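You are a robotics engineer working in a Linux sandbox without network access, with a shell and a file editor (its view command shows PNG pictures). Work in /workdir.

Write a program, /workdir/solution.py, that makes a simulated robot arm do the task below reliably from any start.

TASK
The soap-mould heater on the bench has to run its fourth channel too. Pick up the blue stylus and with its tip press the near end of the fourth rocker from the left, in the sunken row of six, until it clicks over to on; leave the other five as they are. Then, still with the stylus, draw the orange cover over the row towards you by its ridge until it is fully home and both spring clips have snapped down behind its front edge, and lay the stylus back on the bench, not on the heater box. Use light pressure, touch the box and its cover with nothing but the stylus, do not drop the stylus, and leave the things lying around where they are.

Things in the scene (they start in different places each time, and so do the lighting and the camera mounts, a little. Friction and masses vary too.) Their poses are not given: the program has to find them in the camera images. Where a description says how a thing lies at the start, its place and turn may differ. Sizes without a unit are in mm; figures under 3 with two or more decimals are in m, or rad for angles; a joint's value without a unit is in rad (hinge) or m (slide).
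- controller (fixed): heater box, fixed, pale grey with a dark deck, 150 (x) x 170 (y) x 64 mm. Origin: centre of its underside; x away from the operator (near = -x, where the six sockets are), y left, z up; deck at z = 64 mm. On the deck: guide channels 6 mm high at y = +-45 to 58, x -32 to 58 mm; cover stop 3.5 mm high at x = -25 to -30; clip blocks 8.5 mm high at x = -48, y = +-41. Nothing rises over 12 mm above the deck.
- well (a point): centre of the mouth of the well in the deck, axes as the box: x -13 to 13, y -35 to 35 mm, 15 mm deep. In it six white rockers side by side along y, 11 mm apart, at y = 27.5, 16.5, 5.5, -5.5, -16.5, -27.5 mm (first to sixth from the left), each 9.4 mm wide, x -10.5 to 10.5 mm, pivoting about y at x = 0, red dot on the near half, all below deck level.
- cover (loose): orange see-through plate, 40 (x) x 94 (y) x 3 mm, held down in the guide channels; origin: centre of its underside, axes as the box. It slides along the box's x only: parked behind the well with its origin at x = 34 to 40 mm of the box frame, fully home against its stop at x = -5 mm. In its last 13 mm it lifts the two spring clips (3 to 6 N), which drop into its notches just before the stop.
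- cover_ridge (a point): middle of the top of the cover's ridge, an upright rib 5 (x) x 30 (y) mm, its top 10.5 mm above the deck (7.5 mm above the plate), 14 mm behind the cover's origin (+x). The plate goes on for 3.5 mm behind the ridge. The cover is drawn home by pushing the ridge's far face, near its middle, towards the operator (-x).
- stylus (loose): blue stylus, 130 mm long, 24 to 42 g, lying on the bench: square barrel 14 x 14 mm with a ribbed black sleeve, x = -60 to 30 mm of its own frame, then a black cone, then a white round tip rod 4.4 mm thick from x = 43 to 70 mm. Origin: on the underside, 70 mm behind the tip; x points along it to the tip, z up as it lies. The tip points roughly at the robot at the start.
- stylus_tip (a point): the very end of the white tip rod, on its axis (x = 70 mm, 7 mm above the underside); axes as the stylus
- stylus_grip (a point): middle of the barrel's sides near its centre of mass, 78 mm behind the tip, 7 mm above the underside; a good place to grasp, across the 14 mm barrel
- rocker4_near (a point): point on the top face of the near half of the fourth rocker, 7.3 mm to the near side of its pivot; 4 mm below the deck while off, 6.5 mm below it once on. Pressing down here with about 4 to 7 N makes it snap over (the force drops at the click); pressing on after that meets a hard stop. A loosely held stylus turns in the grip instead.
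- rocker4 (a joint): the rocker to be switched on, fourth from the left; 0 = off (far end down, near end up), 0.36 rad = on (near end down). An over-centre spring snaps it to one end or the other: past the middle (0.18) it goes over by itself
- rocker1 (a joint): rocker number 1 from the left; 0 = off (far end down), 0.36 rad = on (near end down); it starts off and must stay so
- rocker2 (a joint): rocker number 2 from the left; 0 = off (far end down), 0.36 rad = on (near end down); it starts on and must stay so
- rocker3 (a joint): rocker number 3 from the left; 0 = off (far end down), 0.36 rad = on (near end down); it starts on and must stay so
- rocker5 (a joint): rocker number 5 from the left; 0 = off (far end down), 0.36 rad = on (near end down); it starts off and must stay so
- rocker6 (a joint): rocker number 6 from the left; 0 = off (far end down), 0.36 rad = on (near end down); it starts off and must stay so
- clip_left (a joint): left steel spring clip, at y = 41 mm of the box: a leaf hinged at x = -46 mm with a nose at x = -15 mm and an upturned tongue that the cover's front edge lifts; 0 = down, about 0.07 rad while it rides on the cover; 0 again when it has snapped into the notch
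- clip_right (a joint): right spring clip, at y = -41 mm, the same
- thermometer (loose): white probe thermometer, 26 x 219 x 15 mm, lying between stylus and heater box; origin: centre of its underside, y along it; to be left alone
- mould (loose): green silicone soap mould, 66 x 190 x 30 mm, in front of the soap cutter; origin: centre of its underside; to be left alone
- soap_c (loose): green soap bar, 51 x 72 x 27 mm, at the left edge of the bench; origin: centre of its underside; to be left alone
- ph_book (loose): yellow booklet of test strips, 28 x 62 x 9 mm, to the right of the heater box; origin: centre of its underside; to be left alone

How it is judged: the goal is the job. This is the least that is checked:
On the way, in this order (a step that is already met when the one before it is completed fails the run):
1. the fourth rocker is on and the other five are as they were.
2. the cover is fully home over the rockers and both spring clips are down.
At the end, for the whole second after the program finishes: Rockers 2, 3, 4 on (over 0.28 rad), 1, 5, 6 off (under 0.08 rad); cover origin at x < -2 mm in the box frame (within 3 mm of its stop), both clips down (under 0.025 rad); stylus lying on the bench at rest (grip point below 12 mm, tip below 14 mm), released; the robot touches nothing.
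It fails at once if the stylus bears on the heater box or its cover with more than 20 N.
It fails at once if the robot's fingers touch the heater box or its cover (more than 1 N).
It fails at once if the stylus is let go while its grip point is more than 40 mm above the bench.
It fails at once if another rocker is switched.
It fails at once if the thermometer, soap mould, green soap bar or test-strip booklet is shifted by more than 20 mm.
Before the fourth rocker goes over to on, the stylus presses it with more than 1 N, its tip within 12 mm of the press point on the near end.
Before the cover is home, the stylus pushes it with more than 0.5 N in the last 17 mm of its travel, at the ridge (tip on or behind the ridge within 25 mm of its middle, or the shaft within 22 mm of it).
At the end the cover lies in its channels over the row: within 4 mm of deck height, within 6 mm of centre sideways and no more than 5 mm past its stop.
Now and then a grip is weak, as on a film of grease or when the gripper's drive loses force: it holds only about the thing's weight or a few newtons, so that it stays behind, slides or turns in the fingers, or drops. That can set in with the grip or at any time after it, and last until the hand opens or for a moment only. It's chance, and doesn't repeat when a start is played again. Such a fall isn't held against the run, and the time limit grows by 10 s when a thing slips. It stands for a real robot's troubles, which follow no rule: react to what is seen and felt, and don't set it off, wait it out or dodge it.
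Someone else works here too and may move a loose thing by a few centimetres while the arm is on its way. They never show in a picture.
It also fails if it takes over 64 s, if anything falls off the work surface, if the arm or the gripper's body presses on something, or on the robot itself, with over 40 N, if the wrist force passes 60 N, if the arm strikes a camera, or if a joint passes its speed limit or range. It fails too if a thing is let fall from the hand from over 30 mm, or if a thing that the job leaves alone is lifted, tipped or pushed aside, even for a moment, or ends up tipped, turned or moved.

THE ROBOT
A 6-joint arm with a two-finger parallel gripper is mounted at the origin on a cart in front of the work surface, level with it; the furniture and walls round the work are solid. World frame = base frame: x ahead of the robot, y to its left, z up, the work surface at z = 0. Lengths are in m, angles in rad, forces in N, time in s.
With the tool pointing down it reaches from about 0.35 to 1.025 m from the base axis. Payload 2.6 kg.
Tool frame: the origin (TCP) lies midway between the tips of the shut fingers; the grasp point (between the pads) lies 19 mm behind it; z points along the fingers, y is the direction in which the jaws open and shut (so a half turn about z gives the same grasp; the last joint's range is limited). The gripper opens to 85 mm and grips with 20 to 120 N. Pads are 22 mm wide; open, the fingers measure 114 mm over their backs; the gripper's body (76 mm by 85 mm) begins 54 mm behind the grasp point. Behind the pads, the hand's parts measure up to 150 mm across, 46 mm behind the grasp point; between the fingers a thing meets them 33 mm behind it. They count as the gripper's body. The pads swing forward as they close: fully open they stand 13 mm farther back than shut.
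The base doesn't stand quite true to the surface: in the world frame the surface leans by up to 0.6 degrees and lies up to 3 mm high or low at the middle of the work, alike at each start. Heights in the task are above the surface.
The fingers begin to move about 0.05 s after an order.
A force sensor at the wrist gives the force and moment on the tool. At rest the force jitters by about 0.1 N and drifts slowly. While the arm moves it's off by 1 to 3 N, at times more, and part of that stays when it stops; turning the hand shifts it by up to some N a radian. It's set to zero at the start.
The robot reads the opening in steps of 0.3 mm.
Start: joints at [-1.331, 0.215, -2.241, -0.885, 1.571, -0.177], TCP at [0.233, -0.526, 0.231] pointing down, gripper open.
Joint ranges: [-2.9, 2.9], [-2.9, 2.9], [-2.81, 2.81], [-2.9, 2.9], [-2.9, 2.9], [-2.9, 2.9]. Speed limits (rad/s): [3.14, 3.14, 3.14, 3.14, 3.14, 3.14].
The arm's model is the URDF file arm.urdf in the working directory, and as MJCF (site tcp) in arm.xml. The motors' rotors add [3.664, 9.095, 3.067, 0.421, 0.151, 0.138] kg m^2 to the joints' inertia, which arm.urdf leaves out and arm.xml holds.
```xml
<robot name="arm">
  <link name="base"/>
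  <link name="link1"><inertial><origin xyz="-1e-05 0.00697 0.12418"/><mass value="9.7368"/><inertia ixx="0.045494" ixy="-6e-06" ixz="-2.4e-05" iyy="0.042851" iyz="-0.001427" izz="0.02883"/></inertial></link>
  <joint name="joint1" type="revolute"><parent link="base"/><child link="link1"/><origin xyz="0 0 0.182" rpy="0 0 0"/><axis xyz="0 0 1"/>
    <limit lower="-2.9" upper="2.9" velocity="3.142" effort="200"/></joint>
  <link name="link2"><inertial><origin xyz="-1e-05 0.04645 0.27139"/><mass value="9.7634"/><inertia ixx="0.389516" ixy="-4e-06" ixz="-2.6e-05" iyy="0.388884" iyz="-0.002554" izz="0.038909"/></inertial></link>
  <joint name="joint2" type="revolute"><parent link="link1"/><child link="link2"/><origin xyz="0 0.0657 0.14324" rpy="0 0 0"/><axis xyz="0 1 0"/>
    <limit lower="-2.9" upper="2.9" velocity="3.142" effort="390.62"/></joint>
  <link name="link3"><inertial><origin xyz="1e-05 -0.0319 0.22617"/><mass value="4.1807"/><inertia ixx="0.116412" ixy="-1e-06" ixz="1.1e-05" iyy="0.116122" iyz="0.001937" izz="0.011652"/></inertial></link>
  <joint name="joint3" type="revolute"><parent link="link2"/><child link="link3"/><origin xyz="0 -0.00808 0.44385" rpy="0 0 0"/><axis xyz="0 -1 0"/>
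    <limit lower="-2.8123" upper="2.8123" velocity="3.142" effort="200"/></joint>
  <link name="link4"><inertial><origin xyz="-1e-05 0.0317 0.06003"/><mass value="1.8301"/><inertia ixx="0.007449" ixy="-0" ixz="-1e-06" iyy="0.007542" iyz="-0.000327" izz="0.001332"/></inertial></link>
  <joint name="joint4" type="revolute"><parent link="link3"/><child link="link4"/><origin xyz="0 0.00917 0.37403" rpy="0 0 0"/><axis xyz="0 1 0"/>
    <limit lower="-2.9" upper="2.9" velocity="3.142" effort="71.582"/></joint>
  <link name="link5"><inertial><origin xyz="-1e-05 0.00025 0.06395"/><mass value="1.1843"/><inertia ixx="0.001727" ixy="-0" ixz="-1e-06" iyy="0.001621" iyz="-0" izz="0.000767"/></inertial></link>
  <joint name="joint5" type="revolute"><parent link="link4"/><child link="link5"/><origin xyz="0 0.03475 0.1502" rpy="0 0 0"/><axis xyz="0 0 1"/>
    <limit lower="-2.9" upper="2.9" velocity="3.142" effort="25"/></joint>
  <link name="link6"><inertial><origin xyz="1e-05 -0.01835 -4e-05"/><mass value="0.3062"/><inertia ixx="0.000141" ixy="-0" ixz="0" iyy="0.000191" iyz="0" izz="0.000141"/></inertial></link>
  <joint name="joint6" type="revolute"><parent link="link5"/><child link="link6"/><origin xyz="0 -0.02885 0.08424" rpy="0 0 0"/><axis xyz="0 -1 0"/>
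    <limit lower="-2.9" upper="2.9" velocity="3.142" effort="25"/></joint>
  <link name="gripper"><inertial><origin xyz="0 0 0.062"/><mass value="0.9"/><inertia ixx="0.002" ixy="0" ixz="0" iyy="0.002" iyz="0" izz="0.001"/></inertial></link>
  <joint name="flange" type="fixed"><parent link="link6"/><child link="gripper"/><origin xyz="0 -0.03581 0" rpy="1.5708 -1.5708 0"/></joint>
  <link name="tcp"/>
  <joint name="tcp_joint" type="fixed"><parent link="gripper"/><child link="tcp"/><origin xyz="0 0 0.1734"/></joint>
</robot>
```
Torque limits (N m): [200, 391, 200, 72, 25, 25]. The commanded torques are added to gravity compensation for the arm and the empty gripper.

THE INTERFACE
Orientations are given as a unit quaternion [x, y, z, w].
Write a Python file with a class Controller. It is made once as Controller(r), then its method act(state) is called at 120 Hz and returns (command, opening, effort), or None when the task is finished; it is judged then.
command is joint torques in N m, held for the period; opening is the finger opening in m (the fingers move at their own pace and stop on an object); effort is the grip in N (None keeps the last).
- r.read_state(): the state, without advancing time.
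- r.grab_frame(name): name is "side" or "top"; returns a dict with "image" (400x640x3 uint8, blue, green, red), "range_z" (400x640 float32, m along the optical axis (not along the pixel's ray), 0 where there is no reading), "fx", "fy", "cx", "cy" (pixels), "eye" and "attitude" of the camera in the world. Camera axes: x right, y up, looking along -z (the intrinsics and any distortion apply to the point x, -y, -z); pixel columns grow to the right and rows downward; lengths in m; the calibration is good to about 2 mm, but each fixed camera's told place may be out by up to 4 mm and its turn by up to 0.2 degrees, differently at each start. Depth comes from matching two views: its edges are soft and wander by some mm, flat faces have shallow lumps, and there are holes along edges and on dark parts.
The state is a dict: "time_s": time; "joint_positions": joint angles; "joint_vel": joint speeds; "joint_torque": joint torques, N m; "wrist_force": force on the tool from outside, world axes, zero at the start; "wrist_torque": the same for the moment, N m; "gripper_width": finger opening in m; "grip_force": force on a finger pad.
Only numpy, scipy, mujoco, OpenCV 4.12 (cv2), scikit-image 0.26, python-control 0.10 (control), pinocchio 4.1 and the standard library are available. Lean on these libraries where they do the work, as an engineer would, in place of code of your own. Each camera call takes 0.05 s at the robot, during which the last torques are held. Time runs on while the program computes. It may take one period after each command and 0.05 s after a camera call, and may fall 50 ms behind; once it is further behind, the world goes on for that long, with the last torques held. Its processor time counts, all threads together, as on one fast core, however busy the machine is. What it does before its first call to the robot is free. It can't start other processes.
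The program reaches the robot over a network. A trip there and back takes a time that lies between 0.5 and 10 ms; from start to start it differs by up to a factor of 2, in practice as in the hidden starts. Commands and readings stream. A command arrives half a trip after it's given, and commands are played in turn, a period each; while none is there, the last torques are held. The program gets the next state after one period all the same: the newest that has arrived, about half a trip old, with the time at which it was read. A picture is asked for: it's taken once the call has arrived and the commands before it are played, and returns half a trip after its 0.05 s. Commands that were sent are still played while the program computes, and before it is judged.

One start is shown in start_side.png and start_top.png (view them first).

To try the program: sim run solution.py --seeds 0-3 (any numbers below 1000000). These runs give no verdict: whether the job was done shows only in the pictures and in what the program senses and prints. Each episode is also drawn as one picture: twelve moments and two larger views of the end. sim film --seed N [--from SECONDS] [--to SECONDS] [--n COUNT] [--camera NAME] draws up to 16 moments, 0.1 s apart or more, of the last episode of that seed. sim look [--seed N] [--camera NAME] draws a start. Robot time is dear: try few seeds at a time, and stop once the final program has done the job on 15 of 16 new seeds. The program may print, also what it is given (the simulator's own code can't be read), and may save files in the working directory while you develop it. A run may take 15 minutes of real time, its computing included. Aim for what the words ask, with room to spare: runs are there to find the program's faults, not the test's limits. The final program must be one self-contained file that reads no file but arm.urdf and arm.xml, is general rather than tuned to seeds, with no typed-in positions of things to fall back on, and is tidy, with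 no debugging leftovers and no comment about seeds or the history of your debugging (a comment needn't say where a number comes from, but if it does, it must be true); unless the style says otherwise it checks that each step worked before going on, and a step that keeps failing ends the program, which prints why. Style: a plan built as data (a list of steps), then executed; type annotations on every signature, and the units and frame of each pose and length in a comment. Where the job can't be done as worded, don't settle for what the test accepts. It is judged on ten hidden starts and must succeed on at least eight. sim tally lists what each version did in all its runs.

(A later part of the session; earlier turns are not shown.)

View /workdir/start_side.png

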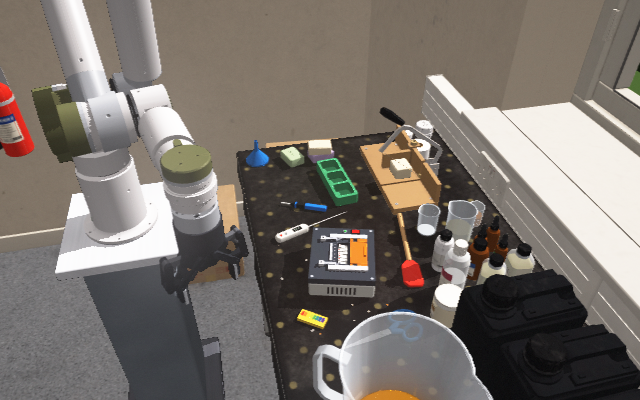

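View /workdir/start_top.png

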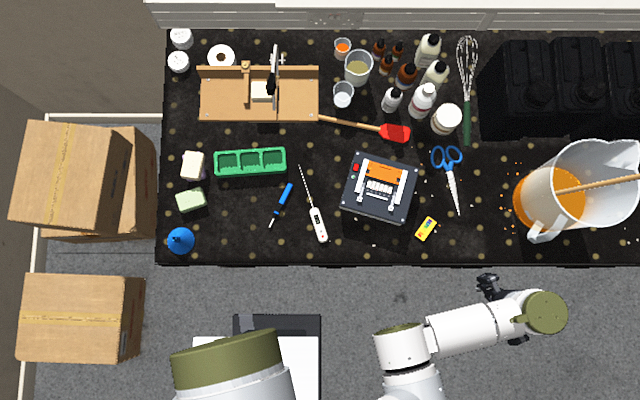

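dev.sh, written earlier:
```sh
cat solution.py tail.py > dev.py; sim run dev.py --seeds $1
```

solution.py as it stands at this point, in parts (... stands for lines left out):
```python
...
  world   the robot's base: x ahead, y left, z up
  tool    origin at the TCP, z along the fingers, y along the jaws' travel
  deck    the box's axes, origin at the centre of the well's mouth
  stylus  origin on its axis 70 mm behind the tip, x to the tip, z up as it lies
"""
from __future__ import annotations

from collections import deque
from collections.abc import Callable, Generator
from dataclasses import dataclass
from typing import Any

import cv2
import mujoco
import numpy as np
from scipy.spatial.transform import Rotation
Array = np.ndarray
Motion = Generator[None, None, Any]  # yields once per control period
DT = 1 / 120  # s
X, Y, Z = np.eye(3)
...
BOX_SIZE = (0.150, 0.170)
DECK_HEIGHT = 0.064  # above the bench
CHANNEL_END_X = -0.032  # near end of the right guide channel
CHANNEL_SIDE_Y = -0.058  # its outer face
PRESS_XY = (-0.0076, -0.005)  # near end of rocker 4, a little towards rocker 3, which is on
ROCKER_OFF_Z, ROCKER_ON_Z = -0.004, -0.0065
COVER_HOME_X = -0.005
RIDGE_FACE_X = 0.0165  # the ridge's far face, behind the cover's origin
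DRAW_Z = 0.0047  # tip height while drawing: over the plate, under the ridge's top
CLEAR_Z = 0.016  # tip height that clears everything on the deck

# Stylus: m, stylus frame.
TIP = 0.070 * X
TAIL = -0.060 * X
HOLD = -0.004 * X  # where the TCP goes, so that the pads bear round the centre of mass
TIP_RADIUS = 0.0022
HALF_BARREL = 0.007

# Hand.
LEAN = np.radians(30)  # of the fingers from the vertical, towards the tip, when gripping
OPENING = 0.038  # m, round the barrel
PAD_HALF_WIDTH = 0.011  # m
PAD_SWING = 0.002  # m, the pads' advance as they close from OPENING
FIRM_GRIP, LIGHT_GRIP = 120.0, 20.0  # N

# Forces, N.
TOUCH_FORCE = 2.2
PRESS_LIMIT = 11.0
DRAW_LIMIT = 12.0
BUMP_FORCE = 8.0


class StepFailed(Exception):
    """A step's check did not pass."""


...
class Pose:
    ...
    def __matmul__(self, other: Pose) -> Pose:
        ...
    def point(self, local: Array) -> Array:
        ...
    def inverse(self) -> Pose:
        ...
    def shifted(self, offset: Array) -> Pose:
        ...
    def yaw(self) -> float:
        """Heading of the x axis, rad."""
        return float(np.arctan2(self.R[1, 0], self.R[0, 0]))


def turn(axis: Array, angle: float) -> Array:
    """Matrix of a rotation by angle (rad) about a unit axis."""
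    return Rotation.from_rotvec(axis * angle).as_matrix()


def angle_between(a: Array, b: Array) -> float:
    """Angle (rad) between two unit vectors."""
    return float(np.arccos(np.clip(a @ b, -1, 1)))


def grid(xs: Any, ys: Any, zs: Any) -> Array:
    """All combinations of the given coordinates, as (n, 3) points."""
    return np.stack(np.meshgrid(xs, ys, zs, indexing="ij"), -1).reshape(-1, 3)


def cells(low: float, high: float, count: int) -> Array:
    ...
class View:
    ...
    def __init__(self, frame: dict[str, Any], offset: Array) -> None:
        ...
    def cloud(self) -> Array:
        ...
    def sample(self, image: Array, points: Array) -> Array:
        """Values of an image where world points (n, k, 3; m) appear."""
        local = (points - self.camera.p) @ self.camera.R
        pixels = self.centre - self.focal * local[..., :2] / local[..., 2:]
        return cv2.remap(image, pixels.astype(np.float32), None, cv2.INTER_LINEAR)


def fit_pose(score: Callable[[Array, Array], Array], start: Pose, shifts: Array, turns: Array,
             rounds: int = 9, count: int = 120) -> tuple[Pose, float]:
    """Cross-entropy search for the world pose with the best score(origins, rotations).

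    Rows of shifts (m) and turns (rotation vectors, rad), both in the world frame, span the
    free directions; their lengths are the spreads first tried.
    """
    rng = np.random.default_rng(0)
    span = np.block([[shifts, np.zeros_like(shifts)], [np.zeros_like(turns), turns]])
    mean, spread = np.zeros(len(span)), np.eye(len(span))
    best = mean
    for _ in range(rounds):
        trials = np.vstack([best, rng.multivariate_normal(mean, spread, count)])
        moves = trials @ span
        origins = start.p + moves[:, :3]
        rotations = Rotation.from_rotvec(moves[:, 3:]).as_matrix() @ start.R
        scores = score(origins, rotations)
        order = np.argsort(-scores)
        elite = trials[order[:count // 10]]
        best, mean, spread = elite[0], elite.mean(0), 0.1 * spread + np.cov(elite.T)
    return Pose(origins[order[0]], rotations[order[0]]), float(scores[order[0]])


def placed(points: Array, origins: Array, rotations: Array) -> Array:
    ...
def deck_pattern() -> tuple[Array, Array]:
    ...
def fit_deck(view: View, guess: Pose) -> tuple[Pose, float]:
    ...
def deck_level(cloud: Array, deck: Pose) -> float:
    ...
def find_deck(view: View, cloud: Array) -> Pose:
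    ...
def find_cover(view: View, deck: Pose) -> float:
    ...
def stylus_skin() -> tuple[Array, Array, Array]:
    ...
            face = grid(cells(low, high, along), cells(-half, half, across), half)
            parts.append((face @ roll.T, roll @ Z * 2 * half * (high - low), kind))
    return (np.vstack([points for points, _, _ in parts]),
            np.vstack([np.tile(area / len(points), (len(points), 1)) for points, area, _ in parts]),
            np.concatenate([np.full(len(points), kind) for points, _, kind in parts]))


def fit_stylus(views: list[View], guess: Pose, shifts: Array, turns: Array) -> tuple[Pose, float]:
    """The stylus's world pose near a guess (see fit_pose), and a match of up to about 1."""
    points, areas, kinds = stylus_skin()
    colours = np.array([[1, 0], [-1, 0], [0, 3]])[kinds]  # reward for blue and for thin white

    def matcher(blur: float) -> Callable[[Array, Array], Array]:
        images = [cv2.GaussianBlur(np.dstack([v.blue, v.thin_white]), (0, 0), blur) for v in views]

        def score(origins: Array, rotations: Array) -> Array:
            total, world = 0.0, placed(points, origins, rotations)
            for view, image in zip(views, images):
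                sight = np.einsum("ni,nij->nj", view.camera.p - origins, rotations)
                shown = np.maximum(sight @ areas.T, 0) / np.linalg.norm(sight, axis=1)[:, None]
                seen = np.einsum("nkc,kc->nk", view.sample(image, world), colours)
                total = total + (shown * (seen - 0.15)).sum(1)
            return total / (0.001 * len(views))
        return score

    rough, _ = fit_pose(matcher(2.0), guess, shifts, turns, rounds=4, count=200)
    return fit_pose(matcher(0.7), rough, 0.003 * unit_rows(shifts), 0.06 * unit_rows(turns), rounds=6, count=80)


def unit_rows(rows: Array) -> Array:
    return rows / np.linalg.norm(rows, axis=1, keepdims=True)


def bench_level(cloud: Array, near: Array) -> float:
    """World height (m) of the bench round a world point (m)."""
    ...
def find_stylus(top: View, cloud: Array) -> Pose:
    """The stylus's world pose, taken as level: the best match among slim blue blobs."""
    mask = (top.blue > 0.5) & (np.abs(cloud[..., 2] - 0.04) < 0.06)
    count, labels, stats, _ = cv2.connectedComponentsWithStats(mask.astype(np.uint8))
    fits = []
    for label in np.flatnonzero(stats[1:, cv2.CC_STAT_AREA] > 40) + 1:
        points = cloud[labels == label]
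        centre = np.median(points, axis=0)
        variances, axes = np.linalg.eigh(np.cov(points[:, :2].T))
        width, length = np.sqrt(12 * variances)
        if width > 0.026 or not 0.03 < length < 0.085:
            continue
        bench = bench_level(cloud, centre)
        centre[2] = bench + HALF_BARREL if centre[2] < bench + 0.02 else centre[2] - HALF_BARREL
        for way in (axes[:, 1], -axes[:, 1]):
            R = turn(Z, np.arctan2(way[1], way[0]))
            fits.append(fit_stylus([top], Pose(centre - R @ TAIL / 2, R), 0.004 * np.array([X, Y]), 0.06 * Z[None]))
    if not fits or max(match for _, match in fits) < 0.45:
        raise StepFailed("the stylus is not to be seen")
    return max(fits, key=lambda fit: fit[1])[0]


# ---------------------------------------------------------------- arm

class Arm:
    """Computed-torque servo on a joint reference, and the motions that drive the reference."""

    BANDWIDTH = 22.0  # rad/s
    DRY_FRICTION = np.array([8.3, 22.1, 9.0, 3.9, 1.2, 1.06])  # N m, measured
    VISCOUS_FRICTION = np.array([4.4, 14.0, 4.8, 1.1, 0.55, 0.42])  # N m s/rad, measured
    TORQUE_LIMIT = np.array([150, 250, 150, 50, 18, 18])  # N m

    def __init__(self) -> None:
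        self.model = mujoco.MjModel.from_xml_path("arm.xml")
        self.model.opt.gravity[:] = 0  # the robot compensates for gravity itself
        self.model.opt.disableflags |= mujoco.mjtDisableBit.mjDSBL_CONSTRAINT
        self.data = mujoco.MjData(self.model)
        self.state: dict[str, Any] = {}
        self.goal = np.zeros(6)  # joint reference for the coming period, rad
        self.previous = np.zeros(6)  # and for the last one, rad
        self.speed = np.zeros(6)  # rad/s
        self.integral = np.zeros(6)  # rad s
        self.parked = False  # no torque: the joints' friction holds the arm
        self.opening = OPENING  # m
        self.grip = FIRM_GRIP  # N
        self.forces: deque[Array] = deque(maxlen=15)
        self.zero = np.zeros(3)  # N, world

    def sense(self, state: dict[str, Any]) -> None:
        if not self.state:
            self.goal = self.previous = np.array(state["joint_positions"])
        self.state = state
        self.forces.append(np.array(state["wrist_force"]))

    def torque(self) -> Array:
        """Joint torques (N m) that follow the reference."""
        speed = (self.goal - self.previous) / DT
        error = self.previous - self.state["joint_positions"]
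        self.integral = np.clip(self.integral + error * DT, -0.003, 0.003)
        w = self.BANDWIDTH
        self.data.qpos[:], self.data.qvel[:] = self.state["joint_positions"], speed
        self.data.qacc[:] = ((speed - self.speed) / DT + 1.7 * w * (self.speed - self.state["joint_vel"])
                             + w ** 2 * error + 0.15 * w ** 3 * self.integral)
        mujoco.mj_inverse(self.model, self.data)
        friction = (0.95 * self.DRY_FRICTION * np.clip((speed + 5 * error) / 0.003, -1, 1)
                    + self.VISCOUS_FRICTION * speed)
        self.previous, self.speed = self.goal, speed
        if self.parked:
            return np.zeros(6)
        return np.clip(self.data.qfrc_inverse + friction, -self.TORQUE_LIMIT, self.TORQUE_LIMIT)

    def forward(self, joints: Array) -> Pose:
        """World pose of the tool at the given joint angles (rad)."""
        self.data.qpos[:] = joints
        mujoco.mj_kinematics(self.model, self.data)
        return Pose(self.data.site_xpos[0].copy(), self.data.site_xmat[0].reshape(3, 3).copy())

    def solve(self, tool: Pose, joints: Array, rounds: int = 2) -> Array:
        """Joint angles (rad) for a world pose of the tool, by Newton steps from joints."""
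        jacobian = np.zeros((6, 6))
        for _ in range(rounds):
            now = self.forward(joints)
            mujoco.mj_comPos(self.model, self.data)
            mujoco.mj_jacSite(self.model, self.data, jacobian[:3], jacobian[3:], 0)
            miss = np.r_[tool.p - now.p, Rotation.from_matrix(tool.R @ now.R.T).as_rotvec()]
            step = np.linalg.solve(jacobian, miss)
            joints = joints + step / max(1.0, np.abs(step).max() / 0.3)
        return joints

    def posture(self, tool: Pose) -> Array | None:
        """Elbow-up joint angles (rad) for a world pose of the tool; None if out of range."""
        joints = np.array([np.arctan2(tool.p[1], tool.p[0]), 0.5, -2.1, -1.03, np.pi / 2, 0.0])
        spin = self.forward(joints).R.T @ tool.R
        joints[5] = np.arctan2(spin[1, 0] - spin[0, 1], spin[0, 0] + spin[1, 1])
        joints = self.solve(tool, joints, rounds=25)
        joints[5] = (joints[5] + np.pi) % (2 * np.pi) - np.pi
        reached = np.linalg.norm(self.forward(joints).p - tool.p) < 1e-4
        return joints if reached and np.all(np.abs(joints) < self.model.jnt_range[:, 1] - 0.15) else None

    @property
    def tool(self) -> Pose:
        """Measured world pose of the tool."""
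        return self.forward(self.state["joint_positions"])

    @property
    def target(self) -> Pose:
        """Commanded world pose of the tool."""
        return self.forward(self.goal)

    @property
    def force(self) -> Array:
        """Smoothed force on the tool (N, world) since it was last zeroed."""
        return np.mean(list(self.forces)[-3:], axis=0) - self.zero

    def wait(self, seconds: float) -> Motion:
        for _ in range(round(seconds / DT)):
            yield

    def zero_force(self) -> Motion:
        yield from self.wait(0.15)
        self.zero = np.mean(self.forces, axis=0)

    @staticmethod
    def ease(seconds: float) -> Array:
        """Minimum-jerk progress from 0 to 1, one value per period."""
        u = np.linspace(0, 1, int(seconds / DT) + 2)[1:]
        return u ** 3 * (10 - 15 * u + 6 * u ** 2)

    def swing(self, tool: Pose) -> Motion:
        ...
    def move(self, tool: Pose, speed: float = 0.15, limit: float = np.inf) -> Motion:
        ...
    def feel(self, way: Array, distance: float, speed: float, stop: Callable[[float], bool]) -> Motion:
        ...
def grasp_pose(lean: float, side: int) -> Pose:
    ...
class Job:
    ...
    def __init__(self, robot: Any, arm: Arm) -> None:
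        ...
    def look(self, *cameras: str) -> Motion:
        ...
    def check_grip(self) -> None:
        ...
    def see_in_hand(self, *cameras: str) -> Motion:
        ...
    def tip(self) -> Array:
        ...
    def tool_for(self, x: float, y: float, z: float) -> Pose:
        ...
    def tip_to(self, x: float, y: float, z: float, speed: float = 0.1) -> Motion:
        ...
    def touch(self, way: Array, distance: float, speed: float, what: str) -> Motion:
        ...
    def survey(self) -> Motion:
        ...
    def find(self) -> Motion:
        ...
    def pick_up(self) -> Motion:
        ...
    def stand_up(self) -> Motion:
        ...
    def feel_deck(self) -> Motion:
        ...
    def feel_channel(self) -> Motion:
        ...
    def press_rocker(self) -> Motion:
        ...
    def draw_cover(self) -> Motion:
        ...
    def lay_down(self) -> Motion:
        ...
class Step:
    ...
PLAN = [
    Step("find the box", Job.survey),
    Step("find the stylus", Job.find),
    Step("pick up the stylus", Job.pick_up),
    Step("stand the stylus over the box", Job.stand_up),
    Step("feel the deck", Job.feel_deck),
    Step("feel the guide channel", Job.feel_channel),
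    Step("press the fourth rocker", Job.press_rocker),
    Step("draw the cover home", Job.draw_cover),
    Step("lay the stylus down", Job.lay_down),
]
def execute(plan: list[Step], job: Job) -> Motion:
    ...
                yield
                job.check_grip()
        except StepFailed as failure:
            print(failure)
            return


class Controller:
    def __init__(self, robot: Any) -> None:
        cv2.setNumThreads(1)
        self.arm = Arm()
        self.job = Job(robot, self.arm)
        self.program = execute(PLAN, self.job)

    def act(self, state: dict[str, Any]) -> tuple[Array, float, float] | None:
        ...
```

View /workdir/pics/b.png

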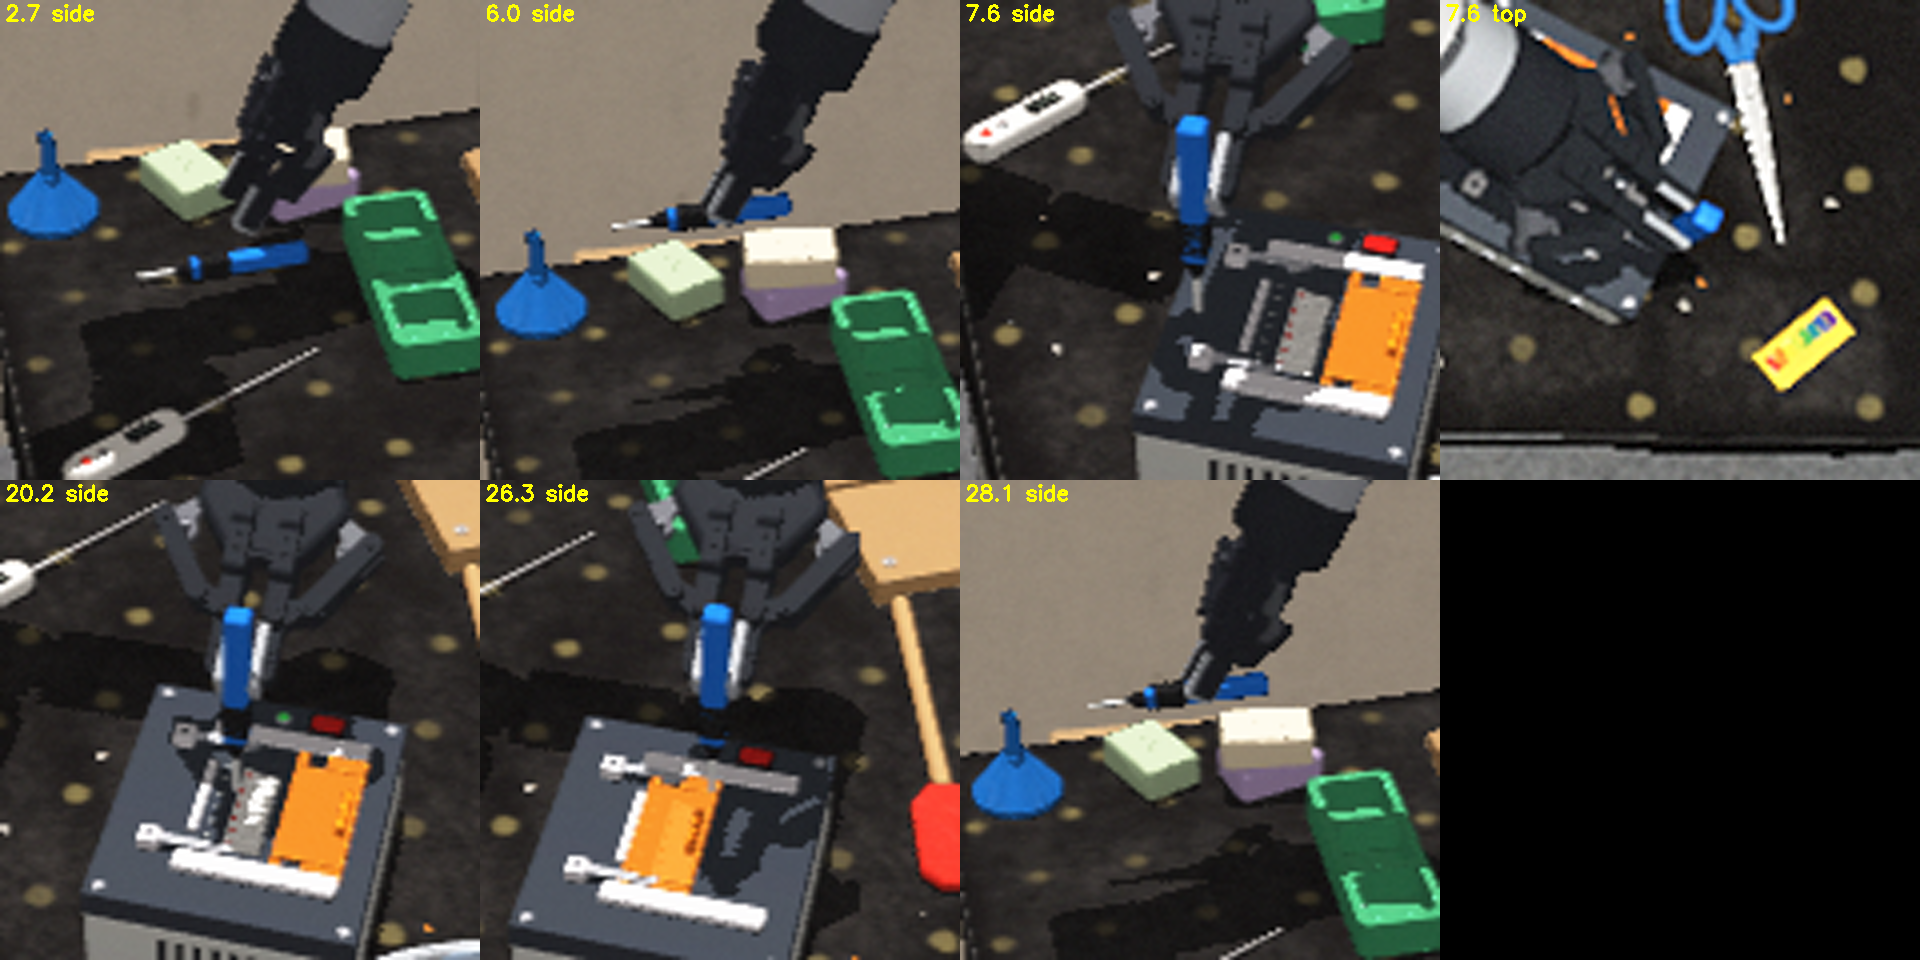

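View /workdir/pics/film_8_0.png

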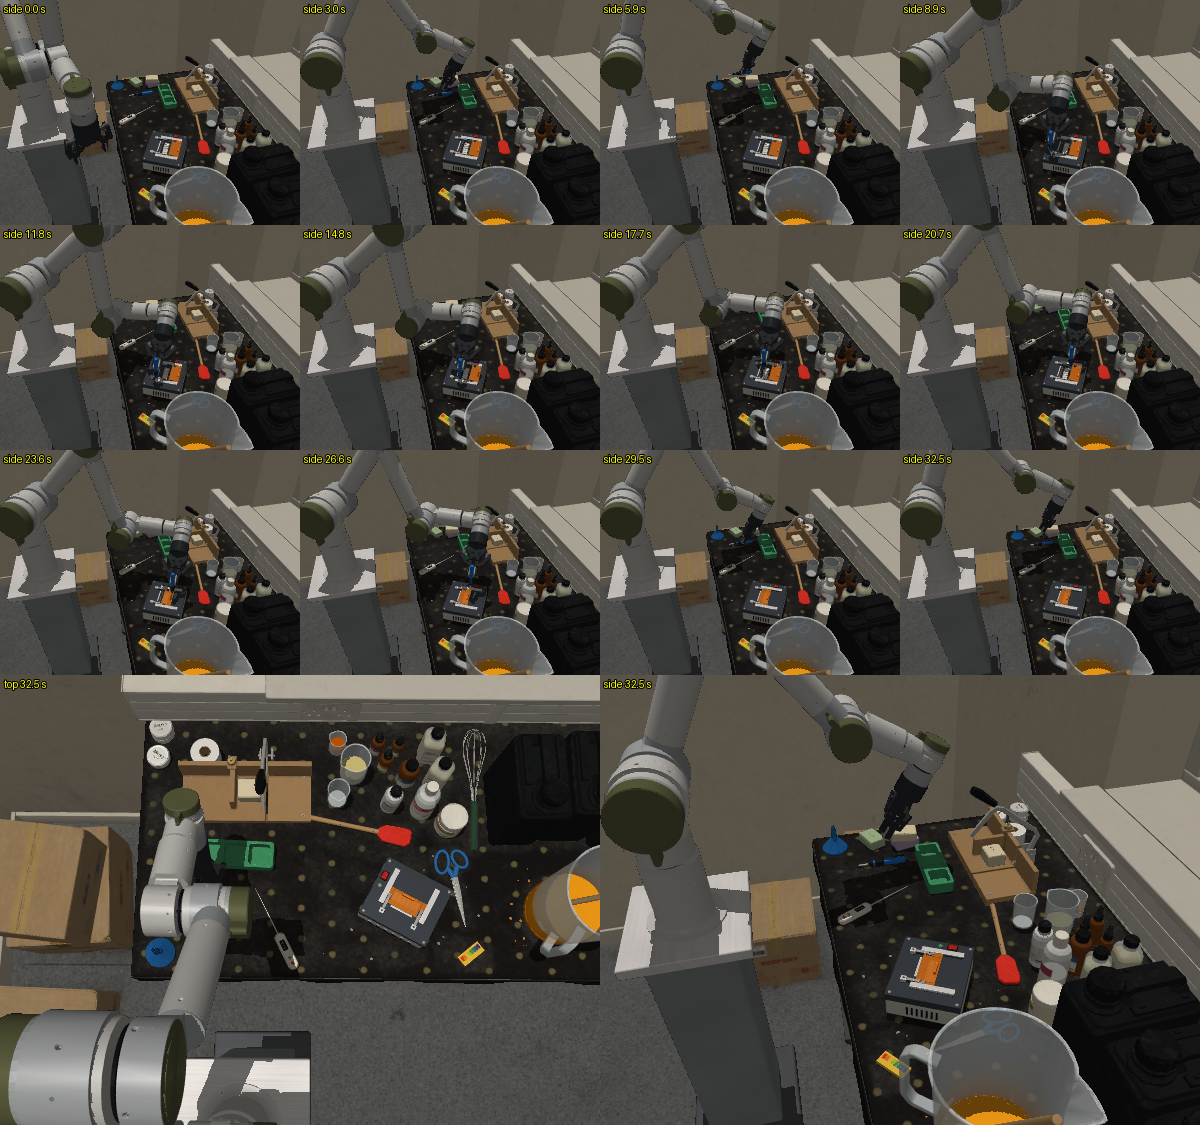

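```bash
cd /workdir; cat > ed.py <<'E'
s=open('solution.py').read()
a=s.index("    @staticmethod\n    def ease");
s=s[:a]+'''    def brake(self) -> Motion:
        """Bring the reference to rest after a motion was broken off."""
        speed = self.speed
        for share in np.linspace(1, 0, int(np.abs(speed).max() / 10 / DT) + 1, endpoint=False)[1:]:
            self.goal = self.goal + share * speed * DT
            yield

    def follow(self, path: Callable[[float], Pose], seconds: float, limit: float = np.inf) -> Motion:
        """Trace world poses path(0..1) with minimum jerk; fail if limit (N) resists the motion."""
        last = self.target.p
        for u in np.linspace(0, 1, int(seconds / DT) + 2)[1:]:
            tool = path(u ** 3 * (10 - 15 * u + 6 * u ** 2))
            self.goal = self.solve(tool, self.goal)
            yield
            step, last = tool.p - last, tool.p
            if -self.force @ step > limit * max(np.linalg.norm(step), 1e-9):
                raise StepFailed("something is in the way")

    def move(self, tool: Pose, speed: float = 0.15, limit: float = np.inf) -> Motion:
        """Go straight to a nearby world pose at a mean speed (m/s); limit (N) as in follow."""
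        start = self.target
        twist = Rotation.from_matrix(tool.R @ start.R.T).as_rotvec()
        shift = tool.p - start.p
        seconds = 0.28 + max(np.linalg.norm(shift) / speed, np.linalg.norm(twist))
        yield from self.follow(lambda s: Pose(start.p + s * shift, turn(twist, s) @ start.R), seconds, limit)

    def travel(self, tool: Pose) -> Motion:
        """Cross free air to a world pose: the TCP goes straight, the wrist stays in range."""
        first, last, start = self.goal, self.posture(tool), self.target.p
        if last is None:
            raise StepFailed("the pose is out of the arm's reach")
        seconds = 0.4 + max(0.85 * np.abs(last - first).max(), 2.4 * np.linalg.norm(tool.p - start))
        yield from self.follow(
            lambda s: Pose(start + s * (tool.p - start), self.forward(first + s * (last - first)).R), seconds)

    def feel(self, way: Array, distance: float, speed: float, stop: Callable[[float], bool]) -> Motion:
        """Creep along a world direction (m, m/s) until stop(resisting force, N); return if it did."""
        start, gone, pace = self.target, 0.0, 0.0
        while gone < distance:
            pace = min(speed, pace + speed * DT / 0.18)
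            gone += pace * DT
            self.goal = self.solve(start.shifted(gone * way), self.goal)
            yield
            if stop(-self.force @ way):
                return True
        return False


# ---------------------------------------------------------------- the job

def grasp_pose(lean: float, side: int) -> Pose:
    """The tool in the stylus frame, leaning by lean (rad); side (+-1) picks the half turn."""
    fingers = np.sin(lean) * X - np.cos(lean) * Z
    height = PAD_GAP + PAD_HALF_WIDTH * abs(np.sin(lean))  # of the TCP over the bench, m
    return Pose(HOLD + (height - HALF_BARREL) * Z, np.column_stack([np.cross(side * Y, fingers), side * Y, fingers]))


class Job:
    """What is known about the scene, and the steps that work on it."""

    def __init__(self, robot: Any, arm: Arm) -> None:
        self.robot, self.arm = robot, arm
        unknown = Pose(np.zeros(3), np.eye(3))
        self.offsets = {"top": np.zeros(3), "side": np.zeros(3)}  # camera corrections, m, world
        self.lookout = unknown  # the tool in the world, out of both cameras' way
        self.seen_deck = unknown  # world, as the cameras have it
        self.deck = unknown  # world, as the tip feels it
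        self.stylus = unknown  # world, where the cameras last had it lying
        self.rest = unknown  # the stylus in the world where it is to be laid down
        self.in_hand = unknown  # the stylus in the tool frame
        self.upright = np.eye(3)  # the tool's world orientation with the stylus tip down
        self.box_found = self.stylus_found = self.holding = self.rocker_on = self.cover_home = False

    # -- senses

    def look(self, *cameras: str) -> Motion:
        """Take pictures with the arm parked, since torques are held meanwhile; return the views."""
        yield from self.arm.wait(0.05)
        self.arm.parked = True
        yield
        self.arm.parked = False
        return [View(self.robot.grab_frame(name), self.offsets[name]) for name in cameras]

    def check_grip(self, firm: bool) -> None:
        """Fail if a held stylus is gone or, where a firm grip is needed, the pads have gone slack."""
        if self.holding and self.arm.state["gripper_width"] < 0.005:
            self.holding = self.stylus_found = False
            raise StepFailed("the stylus has slipped out of the fingers")
        if self.holding and firm and self.arm.state["grip_force"] < LIGHT_GRIP:
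            raise StepFailed("the grip has gone weak")

    def see_slip(self, *cameras: str) -> Motion:
        """Return the held stylus as the cameras see it, in the frame it should have."""
        views = yield from self.look(*cameras)
        held = self.arm.tool @ self.in_hand
        seen, match = find_held_stylus(views, held)
        slip = held.inverse() @ seen
        print("in hand", slip.p.round(4), round(np.degrees(slip.pitch), 1), round(match, 2))  # DEV
        return slip

    def check_hold(self, *cameras: str) -> Motion:
        """Fail if the stylus has turned or slid in the fingers; return its slip (see see_slip)."""
        slip = yield from self.see_slip(*cameras)
        if abs(slip.pitch) > np.radians(9) or np.linalg.norm(slip.p) > 0.016:
            raise StepFailed("the stylus has shifted in the fingers")
        return slip

    @property
    def tip(self) -> Array:
        """Measured place of the tip, m, deck frame."""
        return self.deck.inverse().point((self.arm.tool @ self.in_hand).point(TIP))

    def tool_for(self, x: float, y: float, z: float) -> Pose:
        """World pose of the tool that stands the tip at a point (m, deck frame)."""
        return Pose(self.deck.point([x, y, z]) - self.upright @ self.in_hand.point(TIP), self.upright)

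    def tip_to(self, x: float, y: float, z: float, speed: float = 0.12) -> Motion:
        """Move the tip straight to a point (m, deck frame) at a mean speed (m/s)."""
        yield from self.arm.move(self.tool_for(x, y, z), speed, BUMP_FORCE)

    def touch(self, way: Array, distance: float, speed: float, what: str) -> Motion:
        """Feel along a deck direction (m, m/s); return the tip (m, deck frame) at contact."""
        yield from self.arm.zero_force()
        if not (yield from self.arm.feel(self.deck.R @ way, distance, speed, lambda f: f > TOUCH_FORCE)):
            raise StepFailed(f"the tip did not feel {what}")
        print("touch", what, (self.tip * 1e3).round(2))  # DEV
        return self.tip

    # -- steps

    def find_box(self) -> Motion:
        """Find the box with each camera, and shift both cameras to the mean of the two."""
        self.lookout = self.arm.target
        top, side = yield from self.look("top", "side")
        from_top = find_deck(top, top.cloud())
        guess = from_top.shifted((deck_level(side.cloud(), from_top) - from_top.p[2]) * Z)
        gap = fit_deck(side, guess)[0].p - from_top.p
        print("deck", from_top.p.round(4), gap.round(4), np.degrees(from_top.yaw).round(2))  # DEV
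        if np.linalg.norm(gap) > 0.025:
            raise StepFailed("the cameras disagree on where the box is")
        self.offsets = {"top": gap / 2, "side": -gap / 2}
        self.seen_deck, self.box_found = from_top.shifted(gap / 2), True

    def find_stylus(self) -> Motion:
        if np.linalg.norm(self.arm.target.p - self.lookout.p) > 0.01:
            yield from self.arm.travel(self.lookout)
        top, = yield from self.look("top")
        self.stylus, self.stylus_found = find_stylus(top, top.cloud()), True
        print("stylus", self.stylus.p.round(4), np.degrees(self.stylus.yaw).round(1))  # DEV

    def hover(self, grasp: Pose) -> Motion:
        """Come over the stylus, following it if it has been moved meanwhile."""
        if np.linalg.norm(self.arm.target.p - self.stylus.p) > 0.1:
            yield from self.arm.travel((self.stylus @ grasp).shifted(0.12 * Z))
        for _ in range(4):
            yield from self.arm.move((self.stylus @ grasp).shifted(0.045 * Z), 0.2)
            views = yield from self.look("side")
            seen, match = fit_stylus(views, self.stylus, 0.025 * np.array([X, Y]), 0.25 * Z[None])
            print("recheck", (seen.p - self.stylus.p).round(4), np.degrees(seen.yaw).round(1), round(match, 2))  # DEV
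            if match < 0.45:
                break
            if max(np.linalg.norm(seen.point(end) - self.stylus.point(end)) for end in (TIP, TAIL)) < 0.008:
                return
            self.stylus = seen
        self.stylus_found = False
        raise StepFailed("the stylus is no longer where it was")

    def pick_up(self) -> Motion:
        arm, grasp = self.arm, grasp_pose(LEAN, 1)
        arm.opening, arm.grip = OPENING, FIRM_GRIP
        yield from self.hover(grasp)
        yield from arm.zero_force()
        yield from arm.move((self.stylus @ grasp).shifted(0.008 * Z), 0.08, BUMP_FORCE)
        felt = yield from arm.feel(-Z, 0.02, 0.016, lambda f: f > 3)
        rise = arm.tool.p[2] + PAD_SWING + PAD_GAP - (self.stylus @ grasp).p[2]
        print("bench", felt, round(rise, 4))  # DEV
        if not felt or rise > 0.009:
            raise StepFailed("the fingers did not find the bench beside the stylus")
        self.rest = self.stylus.shifted(rise * Z)
        yield from arm.move(self.rest @ grasp)
        arm.opening = 0.0
        yield from arm.wait(0.4)
        print("width", arm.state["gripper_width"], arm.state["grip_force"])  # DEV
        if not 0.007 < arm.state["gripper_width"] < 0.017:
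            raise StepFailed("the fingers did not close on the barrel")
        self.in_hand, self.holding = grasp.inverse(), True

    def lift(self) -> Motion:
        yield from self.arm.move(self.arm.target.shifted(0.025 * Z))
        yield from self.check_hold("side")
        yield from self.arm.move(self.arm.target.shifted(0.11 * Z), 0.25)

    def stand_up(self) -> Motion:
        """Carry the stylus over the box, tip down, the hand coming in from the left."""
        self.deck = self.seen_deck
        bearing = np.arctan2(self.deck.p[1], self.deck.p[0])
        heading = min(self.deck.yaw - np.pi / 2, bearing - np.radians(68))  # keeps the wrist high
        self.upright = turn(Z, heading + np.pi) @ turn(Y, np.pi / 2) @ self.in_hand.R.T
        yield from self.arm.travel(self.tool_for(*BARE_DECK_XY, 0.06))
        slip = yield from self.check_hold("side", "top")
        self.deck = self.seen_deck.shifted(-self.upright @ self.in_hand.R @ slip.p)

    def feel_deck(self) -> Motion:
        """Touch the bare deck to fix its height."""
        yield from self.arm.zero_force()
        yield from self.tip_to(*BARE_DECK_XY, 0.010)
        contact = yield from self.touch(-Z, 0.020, 0.014, "the deck")
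        self.deck = self.deck.shifted(contact[2] * Z)
        yield from self.tip_to(*BARE_DECK_XY, SKIM_Z)

    def feel_channel(self) -> Motion:
        """Touch the right guide channel's near end and outer face to fix the deck's x and y."""
        yield from self.tip_to(BARE_DECK_XY[0], -0.0555, SKIM_Z)
        contact = yield from self.touch(X, 0.017, 0.014, "the channel's end")
        self.deck = self.deck.shifted(self.deck.R @ X * (contact[0] + TIP_RADIUS - CHANNEL_END_X))
        yield from self.tip_to(-0.038, BARE_DECK_XY[1], SKIM_Z)
        yield from self.tip_to(-0.015, BARE_DECK_XY[1], SKIM_Z)
        contact = yield from self.touch(Y, 0.016, 0.014, "the channel's side")
        self.deck = self.deck.shifted(self.deck.R @ Y * (contact[1] + TIP_RADIUS - CHANNEL_SIDE_Y))
        yield from self.tip_to(-0.015, -0.066, CLEAR_Z)

    def press_rocker(self) -> Motion:
        """Press until the rocker has clicked and met its stop, then check its height."""
        yield from self.tip_to(*PRESS_XY, CLEAR_Z)
        yield from self.tip_to(*PRESS_XY, 0.001, 0.04)
        first = (yield from self.touch(-Z, 0.010, 0.010, "the rocker"))[2]
        if not ROCKER_ON_Z - 0.0015 < first < ROCKER_OFF_Z + 0.0015:
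            raise StepFailed("the tip met something that is not at the rocker's height")

        def bottomed(force: float) -> bool:
            return force > (PRESS_LIMIT if self.tip[2] > first - 0.002 else SEATED_FORCE)

        stopped = yield from self.arm.feel(-Z, 0.006, 0.006, bottomed)
        print("press", stopped, (self.tip * 1e3).round(2))  # DEV
        if not stopped or abs(self.tip[2] - ROCKER_ON_Z + 0.0005) > 0.0013:
            raise StepFailed("the rocker did not click over")
        self.rocker_on = True
        yield from self.tip_to(*PRESS_XY, CLEAR_Z)

    def draw_cover(self) -> Motion:
        """Push the ridge through the clips to the stop, then check the cover's place by eye."""
        side, = yield from self.look("side")
        behind = find_cover(side, self.seen_deck) + RIDGE_FACE_X + TIP_RADIUS + 0.005
        home = COVER_HOME_X + RIDGE_FACE_X + TIP_RADIUS
        yield from self.tip_to(behind, 0, CLEAR_Z)
        yield from self.tip_to(behind, 0, DRAW_Z, 0.04)
        yield from self.arm.zero_force()
        yield from self.tip_to(min(behind, home + 0.014), 0, DRAW_Z, 0.04)
        stopped = yield from self.arm.feel(-self.deck.R @ X, 0.022, 0.012, lambda f: f > DRAW_LIMIT)
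        print("draw", behind, stopped, (self.tip * 1e3).round(2), home)  # DEV
        yield from self.tip_to(self.tip[0] + 0.007, 0, DRAW_Z)
        yield from self.tip_to(self.tip[0], 0, 0.06, 0.2)
        side, = yield from self.look("side")
        print("cover", round(find_cover(side, self.seen_deck), 4))  # DEV
        if not stopped or find_cover(side, self.seen_deck) > COVER_HOME_X + 0.003:
            raise StepFailed("the cover did not reach its stop")
        self.cover_home = True

    def lay_down(self) -> Motion:
        """Lay the stylus where it was; if it has turned in the fingers, the bench levels it."""
        arm = self.arm
        tool = self.rest @ self.in_hand.inverse()
        if np.linalg.norm((arm.target.p - tool.p)[:2]) > 0.01:
            yield from arm.travel(tool.shifted(0.135 * Z))
        slip = yield from self.see_slip("side")
        yield from arm.zero_force()
        slide = slip.p @ slip.R[:, 0]
        tool = tool.shifted(self.rest.R @ X * max(0.0, -slide))  # the tail stays on known free bench
        if abs(slip.pitch) > np.radians(4):
            arm.grip = LIGHT_GRIP
            low_end = self.rest.R @ ((TIP if slip.pitch > 0 else TAIL) + slide * X - HOLD)
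            pivot, axis = tool.p + low_end + 0.006 * Z, self.rest.R @ Y

            def arc(share: float) -> Pose:
                return Pose(pivot - turn(axis, (1 - share) * slip.pitch) @ low_end, tool.R)

            yield from arm.move(arc(0), 0.12, LEVELLING_LIMIT)
            yield from arm.follow(arc, 0.4 + 0.8 * abs(slip.pitch), LEVELLING_LIMIT)
        else:
            yield from arm.move(tool.shifted(0.006 * Z), 0.18, LEVELLING_LIMIT)
        yield from arm.feel(-Z, 0.007, 0.012, lambda f: f > 4 and arm.tool.p[2] < tool.p[2] + 0.003 or f > 15)
        print("laid", round(arm.tool.p[2] - tool.p[2], 4))  # DEV
        self.holding, arm.opening = False, OPENING
        self.stylus = self.stylus.shifted(self.rest.R @ X * max(0.0, slide))
        yield from arm.wait(0.35)
        yield from arm.move(arm.target.shifted(0.045 * Z))

    def check_laid(self) -> Motion:
        views = yield from self.look("side")
        match = fit_stylus(views, self.stylus, 0.015 * np.array([X, Y]), 0.15 * Z[None])[1]
        print("final", round(match, 2))  # DEV
        if match < 0.45:
            self.stylus_found = False
            raise StepFailed("the stylus is not where it was laid")

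    def back_off(self) -> Motion:
        """Stop, and rise clear of the bench and the box."""
        yield from self.arm.brake()
        here = self.arm.target
        over_rest = self.holding and np.linalg.norm((here.p - self.rest.p)[:2]) < 0.02
        height = here.p[2] if over_rest else max(here.p[2] + 0.04, 0.135) if here.p[2] < 0.17 else here.p[2]
        yield from self.arm.move(here.shifted((height - here.p[2]) * Z), 0.2)


@dataclass(frozen=True)
class Step:
    name: str
    run: Callable[[Job], Motion]
    needed: Callable[[Job], bool]
    firm_grip: bool = False  # break off if the grip weakens


def work_left(job: Job) -> bool:
    return not job.cover_home


# After a failure the arm backs off and the plan is taken from the top, skipping what is not needed.
PLAN = [
    Step("find the box", Job.find_box, lambda job: not job.box_found),
    Step("give up the old grip", Job.lay_down, lambda job: job.holding),
    Step("find the stylus", Job.find_stylus, lambda job: not job.stylus_found),
    Step("grip the stylus", Job.pick_up, work_left),
    Step("lift the stylus", Job.lift, work_left, firm_grip=True),
    Step("stand the stylus over the box", Job.stand_up, work_left, firm_grip=True),
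    Step("feel the deck", Job.feel_deck, work_left, firm_grip=True),
    Step("feel the guide channel", Job.feel_channel, work_left, firm_grip=True),
    Step("press the fourth rocker", Job.press_rocker, lambda job: not job.rocker_on, firm_grip=True),
    Step("draw the cover home", Job.draw_cover, work_left, firm_grip=True),
    Step("lay the stylus down", Job.lay_down, lambda job: job.holding),
    Step("check that it lies on the bench", Job.check_laid, lambda job: True),
]
TRIES = 3  # per step


def execute(plan: list[Step], job: Job) -> Motion:
    """Run the plan until it is through or one step has failed TRIES times."""
    failures: Counter[str] = Counter()
    todo = deque(plan)
    while todo:
        step = todo.popleft()
        if not step.needed(job):
            continue
        print(f"{job.arm.state['time_s']:5.1f} s  {step.name}")
        try:
            for _ in step.run(job):
                yield
                job.check_grip(step.firm_grip)
        except StepFailed as failure:
            print(f"{job.arm.state['time_s']:5.1f} s  failed: {failure}")
            failures[step.name] += 1
            yield from job.back_off()
            if failures[step.name] == TRIES:
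                print(f"Giving up: could not {step.name} in {TRIES} tries ({failure}).")
                return
            todo = deque(plan)
    print("Done: the fourth rocker is on, the cover is home and the stylus is on the bench.")


'''+s[s.index("class Controller:"):]
s=s.replace("from collections import deque","from collections import Counter, deque")
s=s.replace('''def angle_between(a: Array, b: Array) -> float:
    """Angle (rad) between two unit vectors."""
    return float(np.arccos(np.clip(a @ b, -1, 1)))


''','')
s=s.replace('''self.R[0, 0]))

''','''self.R[0, 0]))

    @property
    def pitch(self) -> float:
        """Dip of the x axis below the parent's xy plane, rad; past a right angle if it points back."""
        return float(np.arctan2(-self.R[2, 0], self.R[2, 2]))

''',1)
s=s.replace('''def unit_rows''','''def find_held_stylus(views: list[View], expected: Pose) -> tuple[Pose, float]:
    """World pose and match of a stylus that may have slid or turned between the pads."""
    along, jaws, across = expected.R.T
    shifts = [0.015 * along, 0.004 * across] + [0.003 * jaws] * (len(views) - 1)  # one view gives no depth
    fits = [fit_stylus(views, expected @ Pose(np.zeros(3), turn(Y, pitch)), np.array(shifts), 0.25 * jaws[None], rod=0.5)
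            for pitch in (0.0, 0.7, -0.7, 1.4, -1.4)]
    return max(fits, key=lambda fit: fit[1])


def unit_rows''')
s=s.replace('''turns: Array) -> tuple[Pose, float]:
    """The stylus's world pose near a guess (see fit_pose), and a match of up to about 1."""''','''turns: Array,
               rod: float = 3.0) -> tuple[Pose, float]:
    """The stylus's world pose near a guess (see fit_pose), and a match of up to about 1.

    rod weights the white rod against the blue barrel; it needs a dark background to count for much.
    """''').replace("[0, 3]])","[0, rod]])")
s=s.replace("PAD_SWING = 0.002  #","PAD_GAP = 0.0015  # m, left between the shut pads and the bench\nPAD_SWING = 0.002  #")
s=s.replace("CLEAR_Z = 0.016","BARE_DECK_XY = (-0.043, -0.068)  # free deck off the right channel's near corner\nSKIM_Z = 0.002  # tip height while feeling for the channel\nCLEAR_Z = 0.016")
s=s.replace("PRESS_LIMIT = 11.0","SEATED_FORCE = 5.0  # on the rocker's stop, after the click\nPRESS_LIMIT = 10.0").replace("BUMP_FORCE = 8.0","BUMP_FORCE = 7.0\nLEVELLING_LIMIT = 20.0  # on the bench, while laying the stylus down").replace("DRAW_LIMIT = 12.0","DRAW_LIMIT = 11.0")
open('solution.py','w').write(s)
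E
python ed.py; sh dev.sh 1-4
```

```text
seed 1: ran (21.08 s, 0.23 s of it while the program computed)
  peaks (forces smoothed over 0.04 s; joint_speed as a share of its limit): {'wrist_N': 25.69, 'joint_speed': 0.5}
  printed:
    data/log_641106489.pkl
      0.0 s  find the box
    deck [ 0.5104 -0.3116  0.0623] [ 0.0052 -0.002  -0.001 ] 1.3
      0.1 s  find the stylus
    stylus [0.4513 0.1271 0.0075] -165.4
      0.2 s  grip the stylus
    recheck [-0.0001 -0.0024  0.    ] -166.6 1.0
    bench True 0.002
    width 0.010079999999999999 118.28788534272462
      5.4 s  lift the stylus
    in hand [0.0855 0.     0.0147] 59.5 0.78
      5.9 s  failed: the stylus has shifted in the fingers
      6.4 s  give up the old grip
    in hand [ 0.0891 -0.      0.0192] 56.2 0.8
    laid 0.0003
     10.4 s  grip the stylus
    recheck [-0.0588  0.0603  0.    ] -155.2 0.77
    recheck [0.0005 0.0168 0.    ] 173.5 0.86
    recheck [0.0022 0.0112 0.    ] 159.2 0.87
    recheck [-0.     -0.0003  0.    ] 159.0 0.87
     13.9 s  failed: something is in the way
     14.7 s  grip the stylus
    recheck [ 0.0001 -0.0001  0.    ] 158.4 0.87
     16.4 s  failed: something is in the way
     17.2 s  grip the stylus
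    recheck [ 0. -0.  0.] 159.0 0.87
     18.9 s  failed: something is in the way
    Giving up: could not grip the stylus in 3 tries (something is in the way).
seed 2: ran (25.57 s, 0.42 s of it while the program computed)
  peaks (forces smoothed over 0.04 s; joint_speed as a share of its limit): {'wrist_N': 7.54, 'joint_speed': 0.52}; upsets: ['stylus was moved 19 mm at 1.7 s']
  printed:
    data/log_641080650.pkl
      0.0 s  find the box
    deck [ 0.4718 -0.3811  0.0676] [-0.0012  0.0042 -0.0014] -25.89
      0.1 s  find the stylus
    stylus [0.4327 0.1216 0.0129] -158.2
      0.2 s  grip the stylus
    recheck [ 0.0143 -0.0093  0.    ] -158.1 0.98
    recheck [ 0.0004 -0.0001  0.    ] -158.1 0.97
    bench True -0.0034
    width 0.010079999999999999 118.466025441885
      6.2 s  lift the stylus
    in hand [0.0664 0.     0.0191] 75.2 0.66
      6.8 s  failed: the stylus has shifted in the fingers
      7.2 s  give up the old grip
    in hand [0.0612 0.     0.017 ] 81.3 0.63
    laid 0.0003
     11.5 s  grip the stylus
    recheck [-0.007  -0.0003  0.    ] -158.3 1.0
    bench True -0.0034
    width 0.010079999999999999 118.5915425978601
     14.6 s  lift the stylus
    in hand [0.0651 0.     0.0203] 76.2 0.67
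     15.1 s  failed: the stylus has shifted in the fingers
     15.5 s  give up the old grip
    in hand [ 0.0616 -0.      0.0227] 77.1 0.66
    laid 0.0003
     19.7 s  grip the stylus
    recheck [-0.015  -0.0036  0.    ] -158.4 0.99
    recheck [0. 0. 0.] -158.4 0.99
    bench True -0.0034
    width 0.010079999999999999 118.45234656706452
     23.3 s  lift the stylus
    in hand [ 0.055  -0.      0.0176] 66.5 0.66
     23.8 s  failed: the stylus has shifted in the fingers
    Giving up: could not lift the stylus in 3 tries (the stylus has shifted in the fingers).
seed 3: ran (27.62 s, 0.46 s of it while the program computed)
  peaks (forces smoothed over 0.04 s; joint_speed as a share of its limit): {'wrist_N': 10.74, 'joint_speed': 0.44}; upsets: ['stylus was moved 25 mm at 1.5 s']
  printed:
    data/log_641110287.pkl
      0.0 s  find the box
    deck [ 0.5198 -0.2516  0.0706] [ 0.0026  0.0029 -0.0068] -21.89
      0.1 s  find the stylus
    stylus [0.4844 0.0736 0.0107] 172.6
      0.3 s  grip the stylus
    recheck [-0.0122  0.0195  0.    ] 169.5 1.05
    recheck [-0.     -0.0001  0.    ] 169.4 1.0
    bench True -0.0015
    width 0.010079999999999999 118.19880175899016
      6.1 s  lift the stylus
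    in hand [0.071  0.     0.0025] 116.3 0.63
      6.7 s  failed: the stylus has shifted in the fingers
      7.1 s  give up the old grip
    in hand [ 0.0696 -0.      0.003 ] 115.4 0.64
    laid -0.0009
     12.1 s  grip the stylus
    recheck [-0.0329  0.0011  0.    ] 169.5 1.02
    recheck [-0.0002  0.0004  0.    ] 169.4 1.02
    bench True -0.0013
    width 0.010079999999999999 118.37091197026893
     15.7 s  lift the stylus
    in hand [0.0237 0.     0.0141] 119.5 0.66
     16.2 s  failed: the stylus has shifted in the fingers
     16.6 s  give up the old grip
    in hand [0.0253 0.     0.0116] 122.6 0.65
    laid 0.0001
     21.8 s  grip the stylus
    recheck [-0.024  0.001  0.   ] 166.7 0.99
    recheck [0.     0.0001 0.    ] 166.6 1.01
    bench True -0.0012
    width 0.010079999999999999 118.37204629322514
     25.3 s  lift the stylus
    in hand [0.0523 0.     0.0186] 35.1 0.76
     25.8 s  failed: the stylus has shifted in the fingers
    Giving up: could not lift the stylus in 3 tries (the stylus has shifted in the fingers).
seed 4: ran (30.12 s, 0.35 s of it while the program computed)
  peaks (forces smoothed over 0.04 s; joint_speed as a share of its limit): {'wrist_N': 10.74, 'joint_speed': 0.56}
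  printed:
    data/log_641080592.pkl
      0.0 s  find the box
    deck [ 0.5266 -0.3567  0.0614] [0.0042 0.0016 0.0005] -26.21
      0.1 s  find the stylus
    stylus [0.4869 0.088  0.0065] -150.8
      0.2 s  grip the stylus
    recheck [-0.0026  0.0011  0.    ] -150.9 0.9
    bench True 0.0026
    width 0.010079999999999999 118.1700237840414
      5.3 s  lift the stylus
    in hand [0.0034 0.     0.0002] -0.6 0.22
      6.7 s  stand the stylus over the box
    in hand [0.005  0.0026 0.001 ] -0.7 0.4
      8.7 s  feel the deck
    touch the deck [-42.77 -68.05  -2.86]
     11.3 s  feel the guide channel
    touch the channel's end [-33.6  -55.63   1.87]
    touch the channel's side [-15.07 -59.05   2.14]
     14.8 s  press the fourth rocker
    touch the rocker [-7.19 -5.25 -4.22]
    press True [-7.47 -5.5  -7.09]
     18.1 s  draw the cover home
    draw 0.062100000000000134 True [9.97 0.17 5.88] 0.0137
    cover -0.0039
     23.6 s  lay the stylus down
    in hand [0.0035 0.     0.0001] -0.6 0.2
    laid 0.0003
     28.6 s  check that it lies on the bench
    final 0.94
    Done: the fourth rocker is on, the cover is home and the stylus is on the bench.
seed 1 drawn, picture: /workdir/pics/film_12_1.png
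seed 2 drawn, picture: /workdir/pics/film_12_2.png
seed 3 drawn, picture: /workdir/pics/film_12_3.png
seed 4 drawn, picture: /workdir/pics/film_12_4.png
4 run
```

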